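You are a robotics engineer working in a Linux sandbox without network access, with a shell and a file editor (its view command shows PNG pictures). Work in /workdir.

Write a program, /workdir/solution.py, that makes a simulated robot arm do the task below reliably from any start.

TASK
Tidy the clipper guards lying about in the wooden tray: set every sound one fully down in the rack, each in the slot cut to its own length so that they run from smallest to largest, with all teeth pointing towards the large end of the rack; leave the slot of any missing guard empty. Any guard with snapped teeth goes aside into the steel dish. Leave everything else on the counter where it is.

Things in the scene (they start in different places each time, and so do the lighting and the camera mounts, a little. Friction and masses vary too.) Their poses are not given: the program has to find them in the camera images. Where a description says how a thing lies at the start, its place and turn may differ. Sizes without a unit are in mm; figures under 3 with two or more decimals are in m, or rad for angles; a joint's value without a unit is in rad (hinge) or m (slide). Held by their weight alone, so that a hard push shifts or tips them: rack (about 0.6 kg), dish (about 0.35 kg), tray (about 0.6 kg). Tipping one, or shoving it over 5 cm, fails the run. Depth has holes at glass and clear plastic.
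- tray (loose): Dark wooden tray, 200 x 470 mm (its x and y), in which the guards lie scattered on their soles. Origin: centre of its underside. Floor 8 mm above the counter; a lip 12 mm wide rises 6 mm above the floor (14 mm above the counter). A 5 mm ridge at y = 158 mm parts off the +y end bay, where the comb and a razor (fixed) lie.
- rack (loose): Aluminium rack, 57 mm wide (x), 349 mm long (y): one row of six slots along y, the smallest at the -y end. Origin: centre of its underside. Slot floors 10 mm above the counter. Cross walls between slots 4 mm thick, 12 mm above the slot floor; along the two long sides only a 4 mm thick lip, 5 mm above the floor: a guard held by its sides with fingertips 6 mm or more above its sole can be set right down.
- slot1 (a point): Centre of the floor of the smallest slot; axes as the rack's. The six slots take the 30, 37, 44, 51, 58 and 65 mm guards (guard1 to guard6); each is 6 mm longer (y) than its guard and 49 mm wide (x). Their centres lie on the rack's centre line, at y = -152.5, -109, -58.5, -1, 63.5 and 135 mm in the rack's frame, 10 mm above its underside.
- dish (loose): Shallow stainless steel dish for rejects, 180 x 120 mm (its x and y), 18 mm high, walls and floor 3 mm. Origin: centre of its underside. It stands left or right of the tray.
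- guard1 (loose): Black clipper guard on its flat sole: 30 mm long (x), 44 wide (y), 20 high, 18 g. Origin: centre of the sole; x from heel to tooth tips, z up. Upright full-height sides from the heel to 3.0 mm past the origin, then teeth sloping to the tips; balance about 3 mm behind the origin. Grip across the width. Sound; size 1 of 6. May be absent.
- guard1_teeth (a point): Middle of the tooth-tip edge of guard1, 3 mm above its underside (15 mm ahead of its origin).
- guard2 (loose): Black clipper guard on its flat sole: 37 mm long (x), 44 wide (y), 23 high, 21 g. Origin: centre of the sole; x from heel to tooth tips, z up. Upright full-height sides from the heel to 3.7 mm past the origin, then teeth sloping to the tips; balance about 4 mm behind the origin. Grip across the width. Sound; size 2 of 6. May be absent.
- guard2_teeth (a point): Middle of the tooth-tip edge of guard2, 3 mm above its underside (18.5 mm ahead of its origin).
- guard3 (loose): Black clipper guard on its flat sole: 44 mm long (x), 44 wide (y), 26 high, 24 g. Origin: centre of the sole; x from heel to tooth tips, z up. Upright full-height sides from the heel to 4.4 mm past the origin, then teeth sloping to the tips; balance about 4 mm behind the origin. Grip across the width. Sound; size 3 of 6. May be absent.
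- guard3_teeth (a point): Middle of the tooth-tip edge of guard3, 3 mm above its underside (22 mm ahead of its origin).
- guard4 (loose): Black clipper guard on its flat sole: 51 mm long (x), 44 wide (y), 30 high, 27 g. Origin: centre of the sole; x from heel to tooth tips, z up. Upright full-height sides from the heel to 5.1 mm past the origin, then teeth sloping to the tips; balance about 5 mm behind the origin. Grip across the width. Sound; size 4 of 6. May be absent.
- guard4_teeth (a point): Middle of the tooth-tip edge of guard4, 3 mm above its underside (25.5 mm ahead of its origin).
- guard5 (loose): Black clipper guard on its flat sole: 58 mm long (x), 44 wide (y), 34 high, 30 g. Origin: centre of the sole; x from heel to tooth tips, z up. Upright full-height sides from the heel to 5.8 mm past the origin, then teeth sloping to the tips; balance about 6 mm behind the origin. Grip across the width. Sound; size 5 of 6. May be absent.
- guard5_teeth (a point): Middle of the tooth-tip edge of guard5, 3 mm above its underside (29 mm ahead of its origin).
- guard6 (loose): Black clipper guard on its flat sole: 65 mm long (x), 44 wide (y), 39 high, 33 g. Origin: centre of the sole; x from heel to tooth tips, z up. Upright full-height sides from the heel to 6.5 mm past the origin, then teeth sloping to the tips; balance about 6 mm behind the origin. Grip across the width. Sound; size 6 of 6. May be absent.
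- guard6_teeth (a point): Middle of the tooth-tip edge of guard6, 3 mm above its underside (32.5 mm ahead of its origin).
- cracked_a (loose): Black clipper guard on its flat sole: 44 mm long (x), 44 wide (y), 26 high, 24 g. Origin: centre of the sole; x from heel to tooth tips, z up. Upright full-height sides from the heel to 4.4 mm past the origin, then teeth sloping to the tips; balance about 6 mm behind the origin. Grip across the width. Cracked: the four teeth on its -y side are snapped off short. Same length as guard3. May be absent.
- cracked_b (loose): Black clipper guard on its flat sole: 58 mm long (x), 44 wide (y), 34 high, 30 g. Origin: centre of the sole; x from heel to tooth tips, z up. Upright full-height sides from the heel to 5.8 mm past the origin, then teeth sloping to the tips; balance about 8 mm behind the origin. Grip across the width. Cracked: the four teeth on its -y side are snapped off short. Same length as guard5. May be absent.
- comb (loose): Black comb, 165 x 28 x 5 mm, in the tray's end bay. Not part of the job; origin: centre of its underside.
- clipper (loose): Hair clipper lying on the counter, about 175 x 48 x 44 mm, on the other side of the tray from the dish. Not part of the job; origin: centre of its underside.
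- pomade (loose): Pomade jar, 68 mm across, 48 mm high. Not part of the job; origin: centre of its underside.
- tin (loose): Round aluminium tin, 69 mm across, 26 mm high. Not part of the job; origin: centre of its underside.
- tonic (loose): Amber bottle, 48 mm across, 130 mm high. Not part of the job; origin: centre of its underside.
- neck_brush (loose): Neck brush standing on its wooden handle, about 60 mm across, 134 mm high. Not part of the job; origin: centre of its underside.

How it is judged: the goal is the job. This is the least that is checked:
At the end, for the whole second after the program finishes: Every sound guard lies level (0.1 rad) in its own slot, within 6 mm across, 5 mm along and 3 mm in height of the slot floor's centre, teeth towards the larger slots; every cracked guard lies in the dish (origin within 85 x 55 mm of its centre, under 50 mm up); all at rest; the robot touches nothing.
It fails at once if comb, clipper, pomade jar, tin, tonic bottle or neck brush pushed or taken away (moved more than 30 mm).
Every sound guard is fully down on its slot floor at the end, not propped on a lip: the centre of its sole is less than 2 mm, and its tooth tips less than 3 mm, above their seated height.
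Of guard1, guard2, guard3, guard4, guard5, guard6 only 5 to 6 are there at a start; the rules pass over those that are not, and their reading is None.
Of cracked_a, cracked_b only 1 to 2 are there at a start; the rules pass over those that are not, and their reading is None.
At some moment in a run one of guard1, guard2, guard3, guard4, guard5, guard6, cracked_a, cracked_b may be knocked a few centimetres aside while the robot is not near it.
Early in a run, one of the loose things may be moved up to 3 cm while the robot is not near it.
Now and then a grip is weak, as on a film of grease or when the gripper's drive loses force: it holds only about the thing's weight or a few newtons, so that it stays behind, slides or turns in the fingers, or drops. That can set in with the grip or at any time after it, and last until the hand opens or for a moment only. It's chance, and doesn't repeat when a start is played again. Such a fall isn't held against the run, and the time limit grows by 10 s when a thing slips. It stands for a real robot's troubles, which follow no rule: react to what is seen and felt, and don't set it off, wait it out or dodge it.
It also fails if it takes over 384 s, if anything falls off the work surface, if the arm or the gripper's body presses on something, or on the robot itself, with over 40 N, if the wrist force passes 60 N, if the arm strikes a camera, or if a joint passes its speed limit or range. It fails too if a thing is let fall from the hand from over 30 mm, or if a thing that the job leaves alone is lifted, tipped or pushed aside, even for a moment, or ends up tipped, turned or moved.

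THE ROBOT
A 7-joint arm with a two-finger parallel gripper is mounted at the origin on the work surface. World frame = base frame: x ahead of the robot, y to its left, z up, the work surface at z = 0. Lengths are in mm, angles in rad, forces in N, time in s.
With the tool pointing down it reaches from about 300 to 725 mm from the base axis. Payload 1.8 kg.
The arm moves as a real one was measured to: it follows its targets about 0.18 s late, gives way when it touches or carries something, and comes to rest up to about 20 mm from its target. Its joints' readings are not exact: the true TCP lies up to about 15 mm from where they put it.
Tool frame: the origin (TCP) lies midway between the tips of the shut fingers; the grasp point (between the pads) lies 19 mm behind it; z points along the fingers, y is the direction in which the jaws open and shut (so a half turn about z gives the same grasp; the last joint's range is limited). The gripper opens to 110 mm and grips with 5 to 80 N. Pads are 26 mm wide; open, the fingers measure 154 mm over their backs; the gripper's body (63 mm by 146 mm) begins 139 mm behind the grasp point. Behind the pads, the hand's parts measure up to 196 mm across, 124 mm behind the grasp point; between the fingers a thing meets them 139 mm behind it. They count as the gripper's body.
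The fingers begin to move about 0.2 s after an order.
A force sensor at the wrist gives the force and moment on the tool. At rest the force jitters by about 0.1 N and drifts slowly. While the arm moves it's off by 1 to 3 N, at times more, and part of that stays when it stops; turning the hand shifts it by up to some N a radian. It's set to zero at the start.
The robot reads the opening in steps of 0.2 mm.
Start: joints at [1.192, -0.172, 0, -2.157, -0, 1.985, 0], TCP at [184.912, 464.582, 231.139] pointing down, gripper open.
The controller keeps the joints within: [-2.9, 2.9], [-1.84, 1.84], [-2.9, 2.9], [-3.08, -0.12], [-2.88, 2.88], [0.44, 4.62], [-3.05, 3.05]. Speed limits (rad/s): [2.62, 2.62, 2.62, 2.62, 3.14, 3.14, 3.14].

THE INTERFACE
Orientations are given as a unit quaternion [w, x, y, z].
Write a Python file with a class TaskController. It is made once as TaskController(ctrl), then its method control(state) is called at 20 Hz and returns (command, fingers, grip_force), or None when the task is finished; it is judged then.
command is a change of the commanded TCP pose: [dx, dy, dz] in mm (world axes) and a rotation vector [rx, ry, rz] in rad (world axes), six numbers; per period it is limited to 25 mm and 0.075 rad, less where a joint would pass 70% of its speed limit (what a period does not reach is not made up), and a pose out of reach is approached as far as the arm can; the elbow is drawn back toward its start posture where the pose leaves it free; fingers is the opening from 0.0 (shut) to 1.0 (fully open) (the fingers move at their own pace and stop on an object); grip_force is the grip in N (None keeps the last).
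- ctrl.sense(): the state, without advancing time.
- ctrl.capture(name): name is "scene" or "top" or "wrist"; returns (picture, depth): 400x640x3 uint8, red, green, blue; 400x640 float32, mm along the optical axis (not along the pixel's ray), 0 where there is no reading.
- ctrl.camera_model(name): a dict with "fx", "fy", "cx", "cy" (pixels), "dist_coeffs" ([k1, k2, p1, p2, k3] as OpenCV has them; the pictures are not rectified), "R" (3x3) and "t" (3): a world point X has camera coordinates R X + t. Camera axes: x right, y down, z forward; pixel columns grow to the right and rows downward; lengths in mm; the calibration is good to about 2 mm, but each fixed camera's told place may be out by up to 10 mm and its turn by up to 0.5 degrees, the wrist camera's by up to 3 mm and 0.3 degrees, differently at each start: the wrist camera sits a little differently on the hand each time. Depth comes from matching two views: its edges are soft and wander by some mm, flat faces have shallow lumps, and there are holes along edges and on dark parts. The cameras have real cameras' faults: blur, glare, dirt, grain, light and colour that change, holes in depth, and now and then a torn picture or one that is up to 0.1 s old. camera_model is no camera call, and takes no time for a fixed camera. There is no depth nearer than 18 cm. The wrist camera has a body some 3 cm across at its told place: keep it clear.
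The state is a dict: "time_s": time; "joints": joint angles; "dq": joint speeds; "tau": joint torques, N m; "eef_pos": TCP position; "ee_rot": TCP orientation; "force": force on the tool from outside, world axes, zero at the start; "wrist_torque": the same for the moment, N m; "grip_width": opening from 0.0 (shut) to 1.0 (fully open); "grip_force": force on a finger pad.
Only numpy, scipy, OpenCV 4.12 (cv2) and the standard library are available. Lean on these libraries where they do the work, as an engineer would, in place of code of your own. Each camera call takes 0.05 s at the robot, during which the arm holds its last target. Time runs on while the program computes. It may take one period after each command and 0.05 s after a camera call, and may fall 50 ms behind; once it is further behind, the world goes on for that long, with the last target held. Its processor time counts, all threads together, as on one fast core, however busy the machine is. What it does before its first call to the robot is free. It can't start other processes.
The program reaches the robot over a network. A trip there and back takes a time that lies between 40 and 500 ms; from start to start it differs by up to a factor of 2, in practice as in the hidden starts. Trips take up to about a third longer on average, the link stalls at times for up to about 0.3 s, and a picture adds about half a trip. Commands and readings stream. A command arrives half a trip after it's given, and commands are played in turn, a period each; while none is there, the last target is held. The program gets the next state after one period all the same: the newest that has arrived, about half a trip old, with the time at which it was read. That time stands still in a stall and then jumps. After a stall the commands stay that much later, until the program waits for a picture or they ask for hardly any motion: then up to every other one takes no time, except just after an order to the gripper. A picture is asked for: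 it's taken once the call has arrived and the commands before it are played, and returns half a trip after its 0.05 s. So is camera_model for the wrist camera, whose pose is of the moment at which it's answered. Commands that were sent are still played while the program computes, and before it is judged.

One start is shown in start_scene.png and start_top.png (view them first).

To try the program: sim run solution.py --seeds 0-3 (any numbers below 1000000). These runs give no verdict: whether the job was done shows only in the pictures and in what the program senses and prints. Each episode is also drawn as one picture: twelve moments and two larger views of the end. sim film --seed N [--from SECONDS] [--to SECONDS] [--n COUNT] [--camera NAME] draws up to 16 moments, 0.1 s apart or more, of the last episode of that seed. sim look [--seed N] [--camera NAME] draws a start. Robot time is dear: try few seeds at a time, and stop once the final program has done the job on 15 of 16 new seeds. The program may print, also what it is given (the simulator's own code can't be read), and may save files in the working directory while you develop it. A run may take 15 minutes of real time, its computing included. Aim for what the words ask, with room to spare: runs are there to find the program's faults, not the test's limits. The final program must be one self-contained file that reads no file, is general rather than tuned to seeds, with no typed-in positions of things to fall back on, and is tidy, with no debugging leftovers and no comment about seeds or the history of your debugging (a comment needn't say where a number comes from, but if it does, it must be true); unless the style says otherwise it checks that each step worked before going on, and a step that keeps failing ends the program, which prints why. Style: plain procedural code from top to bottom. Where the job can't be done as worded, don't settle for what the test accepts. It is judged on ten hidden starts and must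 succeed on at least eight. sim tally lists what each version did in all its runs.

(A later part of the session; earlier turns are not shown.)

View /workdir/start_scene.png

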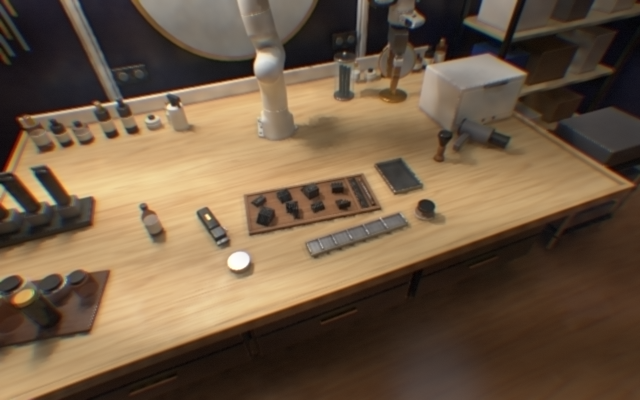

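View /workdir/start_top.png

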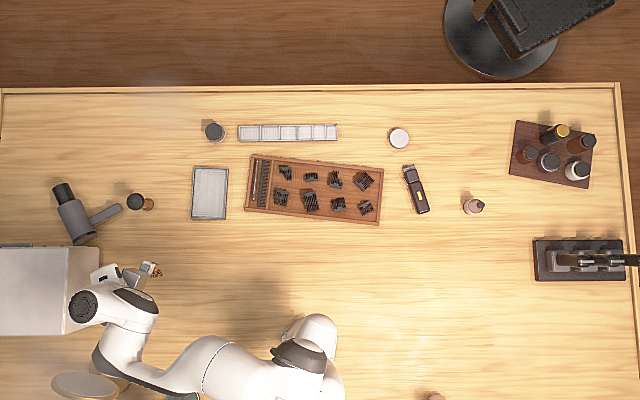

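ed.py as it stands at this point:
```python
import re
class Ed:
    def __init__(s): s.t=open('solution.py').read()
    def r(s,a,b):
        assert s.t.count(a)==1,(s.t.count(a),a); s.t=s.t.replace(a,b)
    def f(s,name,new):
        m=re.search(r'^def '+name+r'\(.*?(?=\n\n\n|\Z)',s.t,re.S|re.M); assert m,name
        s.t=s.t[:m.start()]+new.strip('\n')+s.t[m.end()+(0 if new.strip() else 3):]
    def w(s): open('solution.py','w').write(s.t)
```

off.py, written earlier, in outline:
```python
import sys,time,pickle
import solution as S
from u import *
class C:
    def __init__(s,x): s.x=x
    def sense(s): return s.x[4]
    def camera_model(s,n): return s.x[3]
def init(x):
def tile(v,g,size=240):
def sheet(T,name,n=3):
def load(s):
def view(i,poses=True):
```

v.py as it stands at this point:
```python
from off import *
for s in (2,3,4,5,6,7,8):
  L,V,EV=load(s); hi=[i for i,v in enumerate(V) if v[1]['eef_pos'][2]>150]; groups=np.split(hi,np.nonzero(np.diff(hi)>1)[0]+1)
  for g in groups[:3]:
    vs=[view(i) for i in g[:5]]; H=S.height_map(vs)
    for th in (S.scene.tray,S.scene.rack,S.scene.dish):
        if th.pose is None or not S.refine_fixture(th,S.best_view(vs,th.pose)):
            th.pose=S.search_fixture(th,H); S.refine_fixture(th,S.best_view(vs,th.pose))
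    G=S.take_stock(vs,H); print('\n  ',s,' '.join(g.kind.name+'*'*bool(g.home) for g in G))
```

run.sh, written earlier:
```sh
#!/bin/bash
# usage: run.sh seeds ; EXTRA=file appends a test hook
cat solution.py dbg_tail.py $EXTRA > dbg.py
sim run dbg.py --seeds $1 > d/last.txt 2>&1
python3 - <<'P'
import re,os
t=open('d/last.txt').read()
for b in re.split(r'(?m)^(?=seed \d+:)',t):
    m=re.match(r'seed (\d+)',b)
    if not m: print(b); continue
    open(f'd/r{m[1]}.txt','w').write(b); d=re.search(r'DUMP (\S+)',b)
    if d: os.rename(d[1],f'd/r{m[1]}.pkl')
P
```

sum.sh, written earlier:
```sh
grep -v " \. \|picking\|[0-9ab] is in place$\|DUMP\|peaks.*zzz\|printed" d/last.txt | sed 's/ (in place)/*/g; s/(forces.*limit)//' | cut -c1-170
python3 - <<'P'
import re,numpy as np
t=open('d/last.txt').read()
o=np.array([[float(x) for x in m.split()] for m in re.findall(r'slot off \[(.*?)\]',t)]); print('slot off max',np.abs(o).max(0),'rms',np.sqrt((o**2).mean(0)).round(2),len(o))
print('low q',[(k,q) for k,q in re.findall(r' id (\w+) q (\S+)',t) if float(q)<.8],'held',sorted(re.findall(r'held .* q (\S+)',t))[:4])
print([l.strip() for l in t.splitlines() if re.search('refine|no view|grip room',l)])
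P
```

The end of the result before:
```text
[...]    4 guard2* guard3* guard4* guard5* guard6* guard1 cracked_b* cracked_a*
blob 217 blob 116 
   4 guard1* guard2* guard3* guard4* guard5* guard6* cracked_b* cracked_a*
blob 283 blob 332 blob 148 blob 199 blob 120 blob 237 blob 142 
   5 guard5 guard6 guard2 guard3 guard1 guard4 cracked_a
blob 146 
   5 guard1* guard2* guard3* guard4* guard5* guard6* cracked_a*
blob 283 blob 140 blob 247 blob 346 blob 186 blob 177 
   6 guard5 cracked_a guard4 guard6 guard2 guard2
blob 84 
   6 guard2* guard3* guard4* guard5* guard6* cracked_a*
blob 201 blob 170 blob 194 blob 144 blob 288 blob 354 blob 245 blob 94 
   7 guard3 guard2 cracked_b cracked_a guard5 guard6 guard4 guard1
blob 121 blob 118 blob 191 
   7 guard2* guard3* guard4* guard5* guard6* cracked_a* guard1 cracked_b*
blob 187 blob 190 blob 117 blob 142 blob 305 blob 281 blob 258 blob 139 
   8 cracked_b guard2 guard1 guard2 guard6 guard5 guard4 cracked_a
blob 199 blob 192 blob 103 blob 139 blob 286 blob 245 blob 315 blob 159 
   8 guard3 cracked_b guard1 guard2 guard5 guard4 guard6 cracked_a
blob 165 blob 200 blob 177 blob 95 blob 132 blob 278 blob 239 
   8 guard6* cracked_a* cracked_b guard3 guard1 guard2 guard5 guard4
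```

```bash
cd /workdir; python3 - <<'E'
from ed import Ed
e=Ed()
e.r("        while blob.sum() >= 45:\n","        least = 20\n        while blob.sum() >= least:\n            least = 45\n")
e.w()
E
./run.sh 9-16; bash sum.sh;  grep "lower short" d/last.txt | tr -d '[]' | awk '{x+=$8;y+=$9;n++; if($9>2||$8>2)printf "%s/%s ",$8,$9}END{print "\n",x/n,y/n}'
```

```text

seed 9: ran (220.62 s, 12.02 s of it while the program computed)
  peaks : {'wrist_N': 2.91, 'joint_speed': 0.51}
      11.8 s  seen: guard5, guard6, cracked_a, guard2, cracked_b, guard2, guard4
      43.5 s  guard2 slipped out of the fingers
      59.4 s  seen: guard4*, guard5, guard6, cracked_b, cracked_a, guard3, guard2
     115.0 s  cracked_b is hemmed in and has to wait
     217.3 s  seen: guard2*, guard3*, guard4*, guard5*, guard6*, cracked_a*, cracked_b*
     217.3 s  done: every guard is in place
    lag 0.7832999999999999 tip [ 0.52  1.96 -1.31]
seed 10: ran (196.62 s, 15.4 s of it while the program computed)
  peaks : {'wrist_N': 5.25, 'joint_speed': 0.5}
      11.7 s  seen: cracked_b, guard6, guard2, guard1, guard4, guard5, cracked_a
     169.4 s  seen: guard1*, guard2*, guard4*, guard5*, guard6*, cracked_a*, cracked_b*, guard3
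     182.4 s  what looked like guard3 cannot be made out from close by
     193.4 s  seen: guard1*, guard2*, guard4*, guard5*, guard6*, cracked_a*, cracked_b*
     193.4 s  done: every guard is in place
    lag 0.7167 tip [-1.33 -1.66 -0.41]
seed 11: ran (245.44 s, 16.1 s of it while the program computed)
  peaks : {'wrist_N': 3.83, 'joint_speed': 0.54}
      11.1 s  seen: guard3, cracked_a, guard6, guard1, cracked_b, guard4, guard5, guard1
     106.8 s  guard6 slipped out of the fingers
     119.5 s  seen: guard2*, guard4*, guard5*, guard3, cracked_a, guard1, guard6, cracked_b*
     225.0 s  seen: guard1*, guard2*, guard3*, guard4*, guard5*, guard6*, cracked_b*, cracked_a*, guard6
     230.9 s  nothing lies where guard6 seemed to
     242.2 s  seen: guard1*, guard2*, guard3*, guard4*, guard5*, guard6*, cracked_b*, cracked_a*
     242.2 s  done: every guard is in place
    lag 0.675 tip [-1.91  1.66  0.04]
seed 12: ran (196.67 s, 9.75 s of it while the program computed)
  peaks : {'wrist_N': 4.03, 'joint_speed': 0.49}
      12.2 s  seen: guard4, guard2, guard1, guard5, guard6, cracked_b, guard3
     194.0 s  seen: guard1*, guard2*, guard3*, guard4*, guard5*, guard6*, cracked_b*
     194.0 s  done: every guard is in place
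    lag 0.8167 tip [ 1.2   0.28 -2.81]
seed 13: ran (188.03 s, 9.19 s of it while the program computed)
  peaks : {'wrist_N': 4.45, 'joint_speed': 0.52}
      11.7 s  seen: guard6, guard5, guard2, cracked_a, guard3, guard1, guard2
     185.2 s  seen: guard1*, guard2*, guard3*, guard4*, guard5*, guard6*, cracked_a*
     185.2 s  done: every guard is in place
    lag 0.75 tip [ 0.61  2.19 -2.  ]
seed 14: ran (381.8 s, 48.02 s of it while the program computed)
  peaks : {'wrist_N': 2.76, 'joint_speed': 0.51}
      12.3 s  seen: guard2, guard1, cracked_a, guard5, guard2, guard4
     172.9 s  seen: guard1*, guard2*, guard3*, guard4*, guard6*, cracked_a*, guard6
     185.2 s  what looked like guard6 cannot be made out from close by
     201.1 s  seen: guard1*, guard2*, guard3*, guard4*, guard6*, cracked_a*, guard6
     214.0 s  what looked like guard6 cannot be made out from close by
     229.6 s  seen: guard1*, guard2*, guard3*, guard4*, guard6*, cracked_a*, guard6
     243.4 s  what looked like guard6 cannot be made out from close by
     259.0 s  seen: guard1*, guard2*, guard3*, guard4*, guard6*, cracked_a*, guard5
     271.8 s  what looked like guard5 cannot be made out from close by
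     287.2 s  seen: guard1*, guard2*, guard3*, guard4*, guard6*, cracked_a*, guard6
     301.3 s  what looked like guard6 cannot be made out from close by
     316.8 s  seen: guard1*, guard2*, guard3*, guard4*, guard6*, cracked_a*, guard6
     330.3 s  what looked like guard6 cannot be made out from close by
     346.6 s  seen: guard1*, guard2*, guard3*, guard4*, guard6*, cracked_a*, guard6
     359.6 s  what looked like guard6 cannot be made out from close by
     375.0 s  seen: guard1*, guard2*, guard3*, guard4*, guard6*, cracked_a*, guard6
    lag 0.8166 tip [-0.78  1.38 -1.85]
seed 15: ran (167.59 s, 7.63 s of it while the program computed)
  peaks : {'wrist_N': 2.01, 'joint_speed': 0.52}
      10.9 s  seen: guard5, guard2, guard1, cracked_a, guard6, guard3, guard2
     165.3 s  seen: guard1*, guard2*, guard3*, guard4*, guard5*, guard6*, cracked_a*
     165.3 s  done: every guard is in place
    lag 0.675 tip [ 0.63 -2.14 -3.38]
seed 16: ran (381.74 s, 51.15 s of it while the program computed)
  peaks : {'wrist_N': 37.89, 'joint_speed': 0.51}
      12.0 s  seen: guard1, guard5, guard3, guard1, guard1, guard1, guard6, guard1, cracked_b, cracked_b, guard2, guard1
      26.0 s  guard6 is hemmed in and has to wait
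      45.4 s  cracked_b does not lie as it should
      58.7 s  seen: guard5, cracked_a*, guard3, guard1, guard1, guard6, cracked_b, guard2, guard1, guard1, guard1, guard6
     117.8 s  guard6 stopped 33.3 mm above its slot's floor
     127.0 s  guard6 stopped 33.3 mm above its slot's floor
     136.2 s  guard6 stopped 33.0 mm above its slot's floor
     136.2 s  guard6 does not go down into its slot
     136.5 s  setting guard6 down on the tray for a new grip
     152.5 s  seen: guard6*, guard1, cracked_a*, guard6, guard3, guard1, guard1, guard5, guard1, cracked_b, guard2, guard1, guard1, guard1, guard1
     165.8 s  nothing lies where cracked_a seemed to
     183.3 s  setting guard2 down on the tray for a new grip
     199.2 s  setting guard2 down on the tray for a new grip
     237.2 s  what looked like guard1 cannot be made out from close by
     247.7 s  seen: guard2*, guard6*, guard1, guard1, cracked_a*, guard4, guard3, guard1, guard1, guard1, guard1, cracked_b, guard5, guard1, guard1
     260.2 s  what looked like guard1 cannot be made out from close by
     270.5 s  seen: guard2*, guard6*, guard1, cracked_a*, guard4, guard3, guard1, guard1, guard1, guard1, cracked_b, guard5, guard1, guard1, guard1
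     283.7 s  what looked like guard1 cannot be made out from close by
     294.2 s  seen: guard2*, guard6*, guard1, cracked_a*, guard3, guard4, guard1, guard1, guard1, guard1, cracked_b, guard5, guard1, guard1
     307.5 s  what looked like guard1 cannot be made out from close by
     318.1 s  seen: guard2*, guard6*, guard1, guard1, cracked_a*, guard4, guard3, guard1, guard1, guard1, guard1, cracked_b, guard5, guard1, guard1, guard1
     336.9 s  the fingers met something on the way down to cracked_b
     348.1 s  seen: guard2*, guard6*, guard1, cracked_a*, guard3, guard4, guard1, guard1, guard1, guard1, cracked_b, guard5, guard1, guard1
    lag 0.7833 tip [-1.07  0.35 -2.65]
seed 9 drawn, picture: /workdir/pics/film_21_9.png
seed 10 drawn, picture: /workdir/pics/film_21_10.png
seed 11 drawn, picture: /workdir/pics/film_21_11.png
seed 12 drawn, picture: /workdir/pics/film_21_12.png
seed 13 drawn, picture: /workdir/pics/film_21_13.png
seed 14 drawn, picture: /workdir/pics/film_21_14.png
seed 15 drawn, picture: /workdir/pics/film_21_15.png
seed 16 drawn, picture: /workdir/pics/film_21_16.png
8 run
slot off max [ 22.97 273.77  29.05] rms [ 6.44 66.05  5.6 ] 84
low q [('cracked_b', '0.76'), ('cracked_b', '0.76'), ('cracked_b', '0.79'), ('cracked_b', '0.78'), ('cracked_a', '0.79'), ('cracked_a', '0.76'), ('guard3', '0.00'), ('guard2', '0.13'), ('guard2', '0.07'), ('guard1', '0.07'), ('guard3', '0.06'), ('cracked_b', '0.79'), ('cracked_a', '0.75'), ('cracked_a', '0.76'), ('guard6', '0.02'), ('cracked_b', '0.77'), ('cracked_a', '0.77'), ('guard6', '0.01'), ('guard4', '0.05'), ('guard5', '0.08'), ('cracked_b', '0.15'), ('guard2', '0.11'), ('guard6', '0.01'), ('guard5', '0.12'), ('guard5', '0.09'), ('guard5', '0.10'), ('cracked_b', '0.11'), ('guard6', '0.01'), ('guard5', '0.15'), ('cracked_b', '0.16'), ('cracked_b', '0.15'), ('cracked_b', '0.15'), ('guard5', '0.00'), ('guard1', '0.28'), ('cracked_b', '0.10'), ('guard4', '0.06'), ('guard4', '0.09'), ('guard6', '0.00'), ('guard5',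 '0.13'), ('guard4', '0.12'), ('cracked_b', '0.15'), ('guard5', '0.10'), ('guard6', '0.02'), ('cracked_b', '0.15'), ('guard5', '0.10'), ('guard4', '0.10'), ('guard5', '0.11'), ('guard6', '0.02'), ('guard5', '0.14'), ('guard5', '0.10'), ('guard5', '0.12'), ('guard5', '0.11'), ('guard6', '0.01'), ('guard1', '0.79'), ('cracked_a', '0.76'), ('cracked_a', '0.77'), ('guard6', '0.00'), ('guard2', '0.60'), ('cracked_a', '0.30'), ('guard6', '0.59'), ('guard5', '0.37'), ('guard6', '0.70'), ('guard6', '0.69'), ('guard6', '0.00'), ('guard6', '0.76'), ('guard4', '0.29'), ('cracked_a', '0.46'), ('guard5', '0.34'), ('guard1', '-0.17'), ('guard1', '-0.30'), ('guard1', '-0.12'), ('guard6', '0.00'), ('guard6', '0.00'), ('guard1', '0.38'), ('guard5', '0.11'), ('guard4', '0.08'), ('guard6', '0.25'), ('guard4', '0.24'), ('guard4', '0.10'), ('guard2', '0.09'), ('guard6', '0.00'), ('guard5', '0.12'), ('guard4', '0.10'), ('guard4', '0.08'), ('guard1', '-0.43'), ('cracked_b', '0.00'), ('guard6', '0.00'), ('cracked_b', '0.51'), ('guard6', '0.41'), ('guard2', '0.75')] held ['0.69', '0.70', '0.71', '0.72']
['107.9 s    . grip room -5.4 gap 65 w 58 z [ 0.  0. -1.] in guard [0. 9. 2.]', '111.9 s    . grip room -9.3 gap 51.0 w 44.0 z [ 0.  0. -1.] in guard [-15.5  -0.   17. ]', '115.0 s    . grip room -8.7 gap 51.0 w 44.0 z [ 0.  0. -1.] in guard [-15.5   0.   17. ]', '12.0 s    . v1 refine tray failed', '20.6 s    . grip room -2.0 gap 51.0 w 44.0 z [-0.34  0.28 -0.9 ] in guard [-8.09  0.   30.99]', '26.0 s    . grip room -2.7 gap 46 w 39 z [ 0.04 -0.01 -1.  ] in guard [-19.57   6.    19.5 ]', '93.9 s    . grip room 4.3 gap 62.0 w 44.0 z [ 0.  0. -1.] in guard [-6.5 -0.  10. ]', '160.6 s    . grip room 3.2 gap 51.0 w 44.0 z [-0.12  0.42 -0.9 ] in guard [-7.65  0.   34.58]', '379.4 s    . grip room 0.5 gap 51.0 w 44.0 z [-0.03  0.43 -0.9 ] in guard [-11.32  -0.    32.94]']
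2.02/1.75 0.84/2.23 2.22/0.41 2.2/0.8 0.65/3.58 2.31/1.3 1.28/2.35 2.23/0.59 2.34/1.49 2.15/0.52 1.49/3. 2.52/1.39 32.19/13.38 25.86/4.74 14.12/2.5 
 1.5511 1.08331
```

```bash
cd /workdir; export OMP_NUM_THREADS=1 OPENBLAS_NUM_THREADS=1; sed -n '4,16p' d/r16.txt | cut -c1-150; sed -n '/172.9 s  seen/,+6p' d/r14.txt | cut -c1-140;  sed -n '/169.4 s  seen/,+3p' d/r10.txt | cut -c1-140; sed -n '/115.0 s  cra/,+12p;/picking up guard2/,+3p' d/r9.txt | cut -c1-140; sed -n '/picking up guard6/,+3p' d/r11.txt | cut -c1-140; cat > v.py <<'E'
from off import *
o=[]
for s,n in ((16,0),(14,1),(10,1),(11,2)):
  L,V,EV=load(s); hi=[i for i,v in enumerate(V) if v[1]['eef_pos'][2]>150]; g=np.split(hi,np.nonzero(np.diff(hi)>1)[0]+1)[n]
  vs=[view(i) for i in g]; im=cv2.resize(cm(S.height_map(vs),-3,50)[50:220],None,fx=2.5,fy=2.5,interpolation=0); view(g[-1]+1)
  for th in (S.scene.tray,S.scene.rack,S.scene.dish):
    c=S.to_world(th.pose,th.half*[[1,1],[1,-1],[-1,-1],[-1,1]]); cv2.polylines(im,[(((c-S.MAP_ORIGIN)/3-[50,0]+.5)*2.5)[:,::-1].astype(np.int32)],True,(255,255,255))
  for e in EV:
    if e[0]=='id' and e[1] in g and e[2]: cv2.circle(im,(((e[2][1][:2]-S.MAP_ORIGIN)/3-[50,0])*2.5)[::-1].astype(int),4,(255,0,255),-1)
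  o.append(im)
cv2.imwrite('m.png',np.vstack(o))
E
python3 v.py
```

View /workdir/m.png

```text
      12.0 s    . v1 refine tray failed
      12.0 s  seen: guard1, guard5, guard3, guard1, guard1, guard1, guard6, guard1, cracked_b, cracked_b, guard2, guard1
      18.3 s    . v5 id guard6 q 0.00 [ 496.66 -177.41    0.  ] up [0. 0. 1.]
      20.6 s    . v6 id guard2 q 0.60 [ 553.01 -147.08   -7.99] up [0.55 0.02 0.83]
      20.6 s    . grip room -2.0 gap 51.0 w 44.0 z [-0.34  0.28 -0.9 ] in guard [-8.09  0.   30.99]
      23.7 s    . v7 id cracked_a q 0.30 [ 538.62 -117.19    0.  ] up [0. 0. 1.]
      26.0 s    . v8 id guard6 q 0.59 [ 562.42 -114.36   23.93] up [-0.01  1.   -0.04]
      26.0 s    . grip room -2.7 gap 46 w 39 z [ 0.04 -0.01 -1.  ] in guard [-19.57   6.    19.5 ]
      26.0 s  guard6 is hemmed in and has to wait
      29.4 s    . v9 id cracked_b q 0.82 [535.73 102.05   8.  ] up [0. 0. 1.]
      29.4 s  picking up cracked_b
      34.0 s    . lower short 1.3 maxlat [1.15 0.51] end [ 0.19  0.47 -1.31] rot [ 0.22 -0.03 -0.03] dF [-0.16 -0.39 -0.66]
      38.8 s    . v10 held [14.97  0.   10.93] up [-0.  0. -1.] q 0.78 exp [15.41  0.   10.61] w 42.1
     172.9 s  seen: guard1 (in place), guard2 (in place), guard3 (in place), guard4 (in place), guard6 (in place), cracked_a (in place), gua
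     177.4 s    . v35 id guard4 q 0.05 slot off [ -2.08 125.65   1.5 ] rot [-0.01  0.03  1.57]
     179.8 s    . v36 id guard5 q 0.08 slot off [-5.78 60.67 -0.02] rot [0.02 0.04 1.58]
     182.3 s    . v37 id cracked_b q 0.15 slot off [-5.89 61.04  0.32] rot [-0.    0.02  1.58]
     185.2 s    . v38 id guard2 q 0.11 slot off [  1.03 232.7   29.05] rot [ 0.06 -2.6   0.05]
     185.2 s  what looked like guard6 cannot be made out from close by
     201.1 s    . v41 id guard6 q 0.01 slot off [ 13.57  -7.12 -10.  ] rot [ 0.    0.   -1.53]
     169.4 s  seen: guard1 (in place), guard2 (in place), guard4 (in place), guard5 (in place), guard6 (in place), cracked_a (in place), cra
     174.4 s    . v35 id guard2 q 0.13 slot off [ 2.09 99.4   5.99] rot [ 0.95 -1.57  1.75]
     177.3 s    . v36 id guard2 q 0.07 slot off [ 21.68 100.65   7.16] rot [-1.32 -1.1  -1.05]
     180.1 s    . v37 id guard1 q 0.07 slot off [ 14.65 144.67 -17.15] rot [ 0.65  0.76 -1.57]
      37.3 s  picking up guard2
      41.4 s    . lower short 2.1 maxlat [0.97 0.9 ] end [ 0.13  0.26 -2.08] rot [-0.02 -0.33  0.01] dF [-0.09  0.01  0.12]
      43.5 s  guard2 slipped out of the fingers
      59.4 s  seen: guard4 (in place), guard5, guard6, cracked_b, cracked_a, guard3, guard2
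      64.1 s  picking up guard2
      68.1 s    . lower short 2.4 maxlat [1.34 0.94] end [ 0.89  0.19 -2.36] rot [-0.08  0.12 -0.03] dF [-0.   -0.27 -0.23]
      75.1 s    . v16 held [-2.86 -0.    9.24] up [ 0.  0. -1.] q 0.88 exp [-3.22  0.   10.39] w 40.6
      77.6 s    . v17 held [-2.89  0.    9.26] up [ 0.01  0.   -1.  ] q 0.90 exp [-2.86 -0.    9.24] w 40.6
     115.0 s  cracked_b is hemmed in and has to wait
     117.4 s    . v26 id cracked_a q 0.82 [ 483.28 -218.26    8.  ] up [0. 0. 1.]
     117.4 s  picking up cracked_a
     121.9 s    . lower short 2.3 maxlat [1.7  0.66] end [ 0.88 -0.19 -2.32] rot [-0.09 -0.14  0.02] dF [-0.28  0.31  0.01]
     127.6 s    . v27 held [-7.67  0.    9.5 ] up [-0. -0. -1.] q 0.87 exp [-8.63 -0.   10.64] w 41.3
     130.6 s    . lower short 1.2 maxlat [1.43 1.49] end [-0.51  0.68 -1.  ] rot [-0.09 -0.2   0.05] dF [-1.46  0.57  6.76]
     133.4 s    . v28 id cracked_a q 0.81 [ 409.04 -412.35    3.  ] up [0. 0. 1.]
     133.4 s  cracked_a is in place
     137.1 s    . v29 id guard6 q 0.91 [460.61 -29.94   8.  ] up [0. 0. 1.]
     137.1 s  picking up guard6
     142.4 s    . lower short 0.7 maxlat [1.3  0.53] end [ 0.52 -0.12 -0.68] rot [ 0.08 -0.12 -0.06] dF [ 0.12 -0.08  0.12]
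     147.4 s    . v30 held [ 1.47 -0.   12.36] up [ 0.01  0.   -1.  ] q 0.88 exp [ 1.02  0.   11.98] w 41.6
     150.7 s    . v31 held [ 1.44 -0.   12.48] up [ 0.01  0.   -1.  ] q 0.88 exp [ 1.47 -0.   12.36] w 41.6
     101.2 s  picking up guard6
     105.1 s    . lower short -0.1 maxlat [0.64 0.74] end [0.03 0.63 0.08] rot [ 0.05  0.04 -0.08] dF [ 0.3   0.06 -0.01]
     106.8 s  guard6 slipped out of the fingers
     119.5 s  seen: guard2 (in place), guard4 (in place), guard5 (in place), guard3, cracked_a, guard1, guard6, cracked_b (in place)
     124.2 s  picking up guard6
     128.1 s    . lower short 0.2 maxlat [0.45 0.27] end [ 0.09 -0.01 -0.16] rot [ 0.01 -0.03 -0.05] dF [ 0.12 -0.03 -0.05]
     132.3 s    . v28 held [-6.52 -0.    9.96] up [-0. -0. -1.] q 0.85 exp [-6.41 -0.    9.46] w 42.3
     135.1 s    . v29 held [-6.78 -0.    9.76] up [-0.  0. -1.] q 0.88 exp [-6.52 -0.    9.96] w 42.3
```

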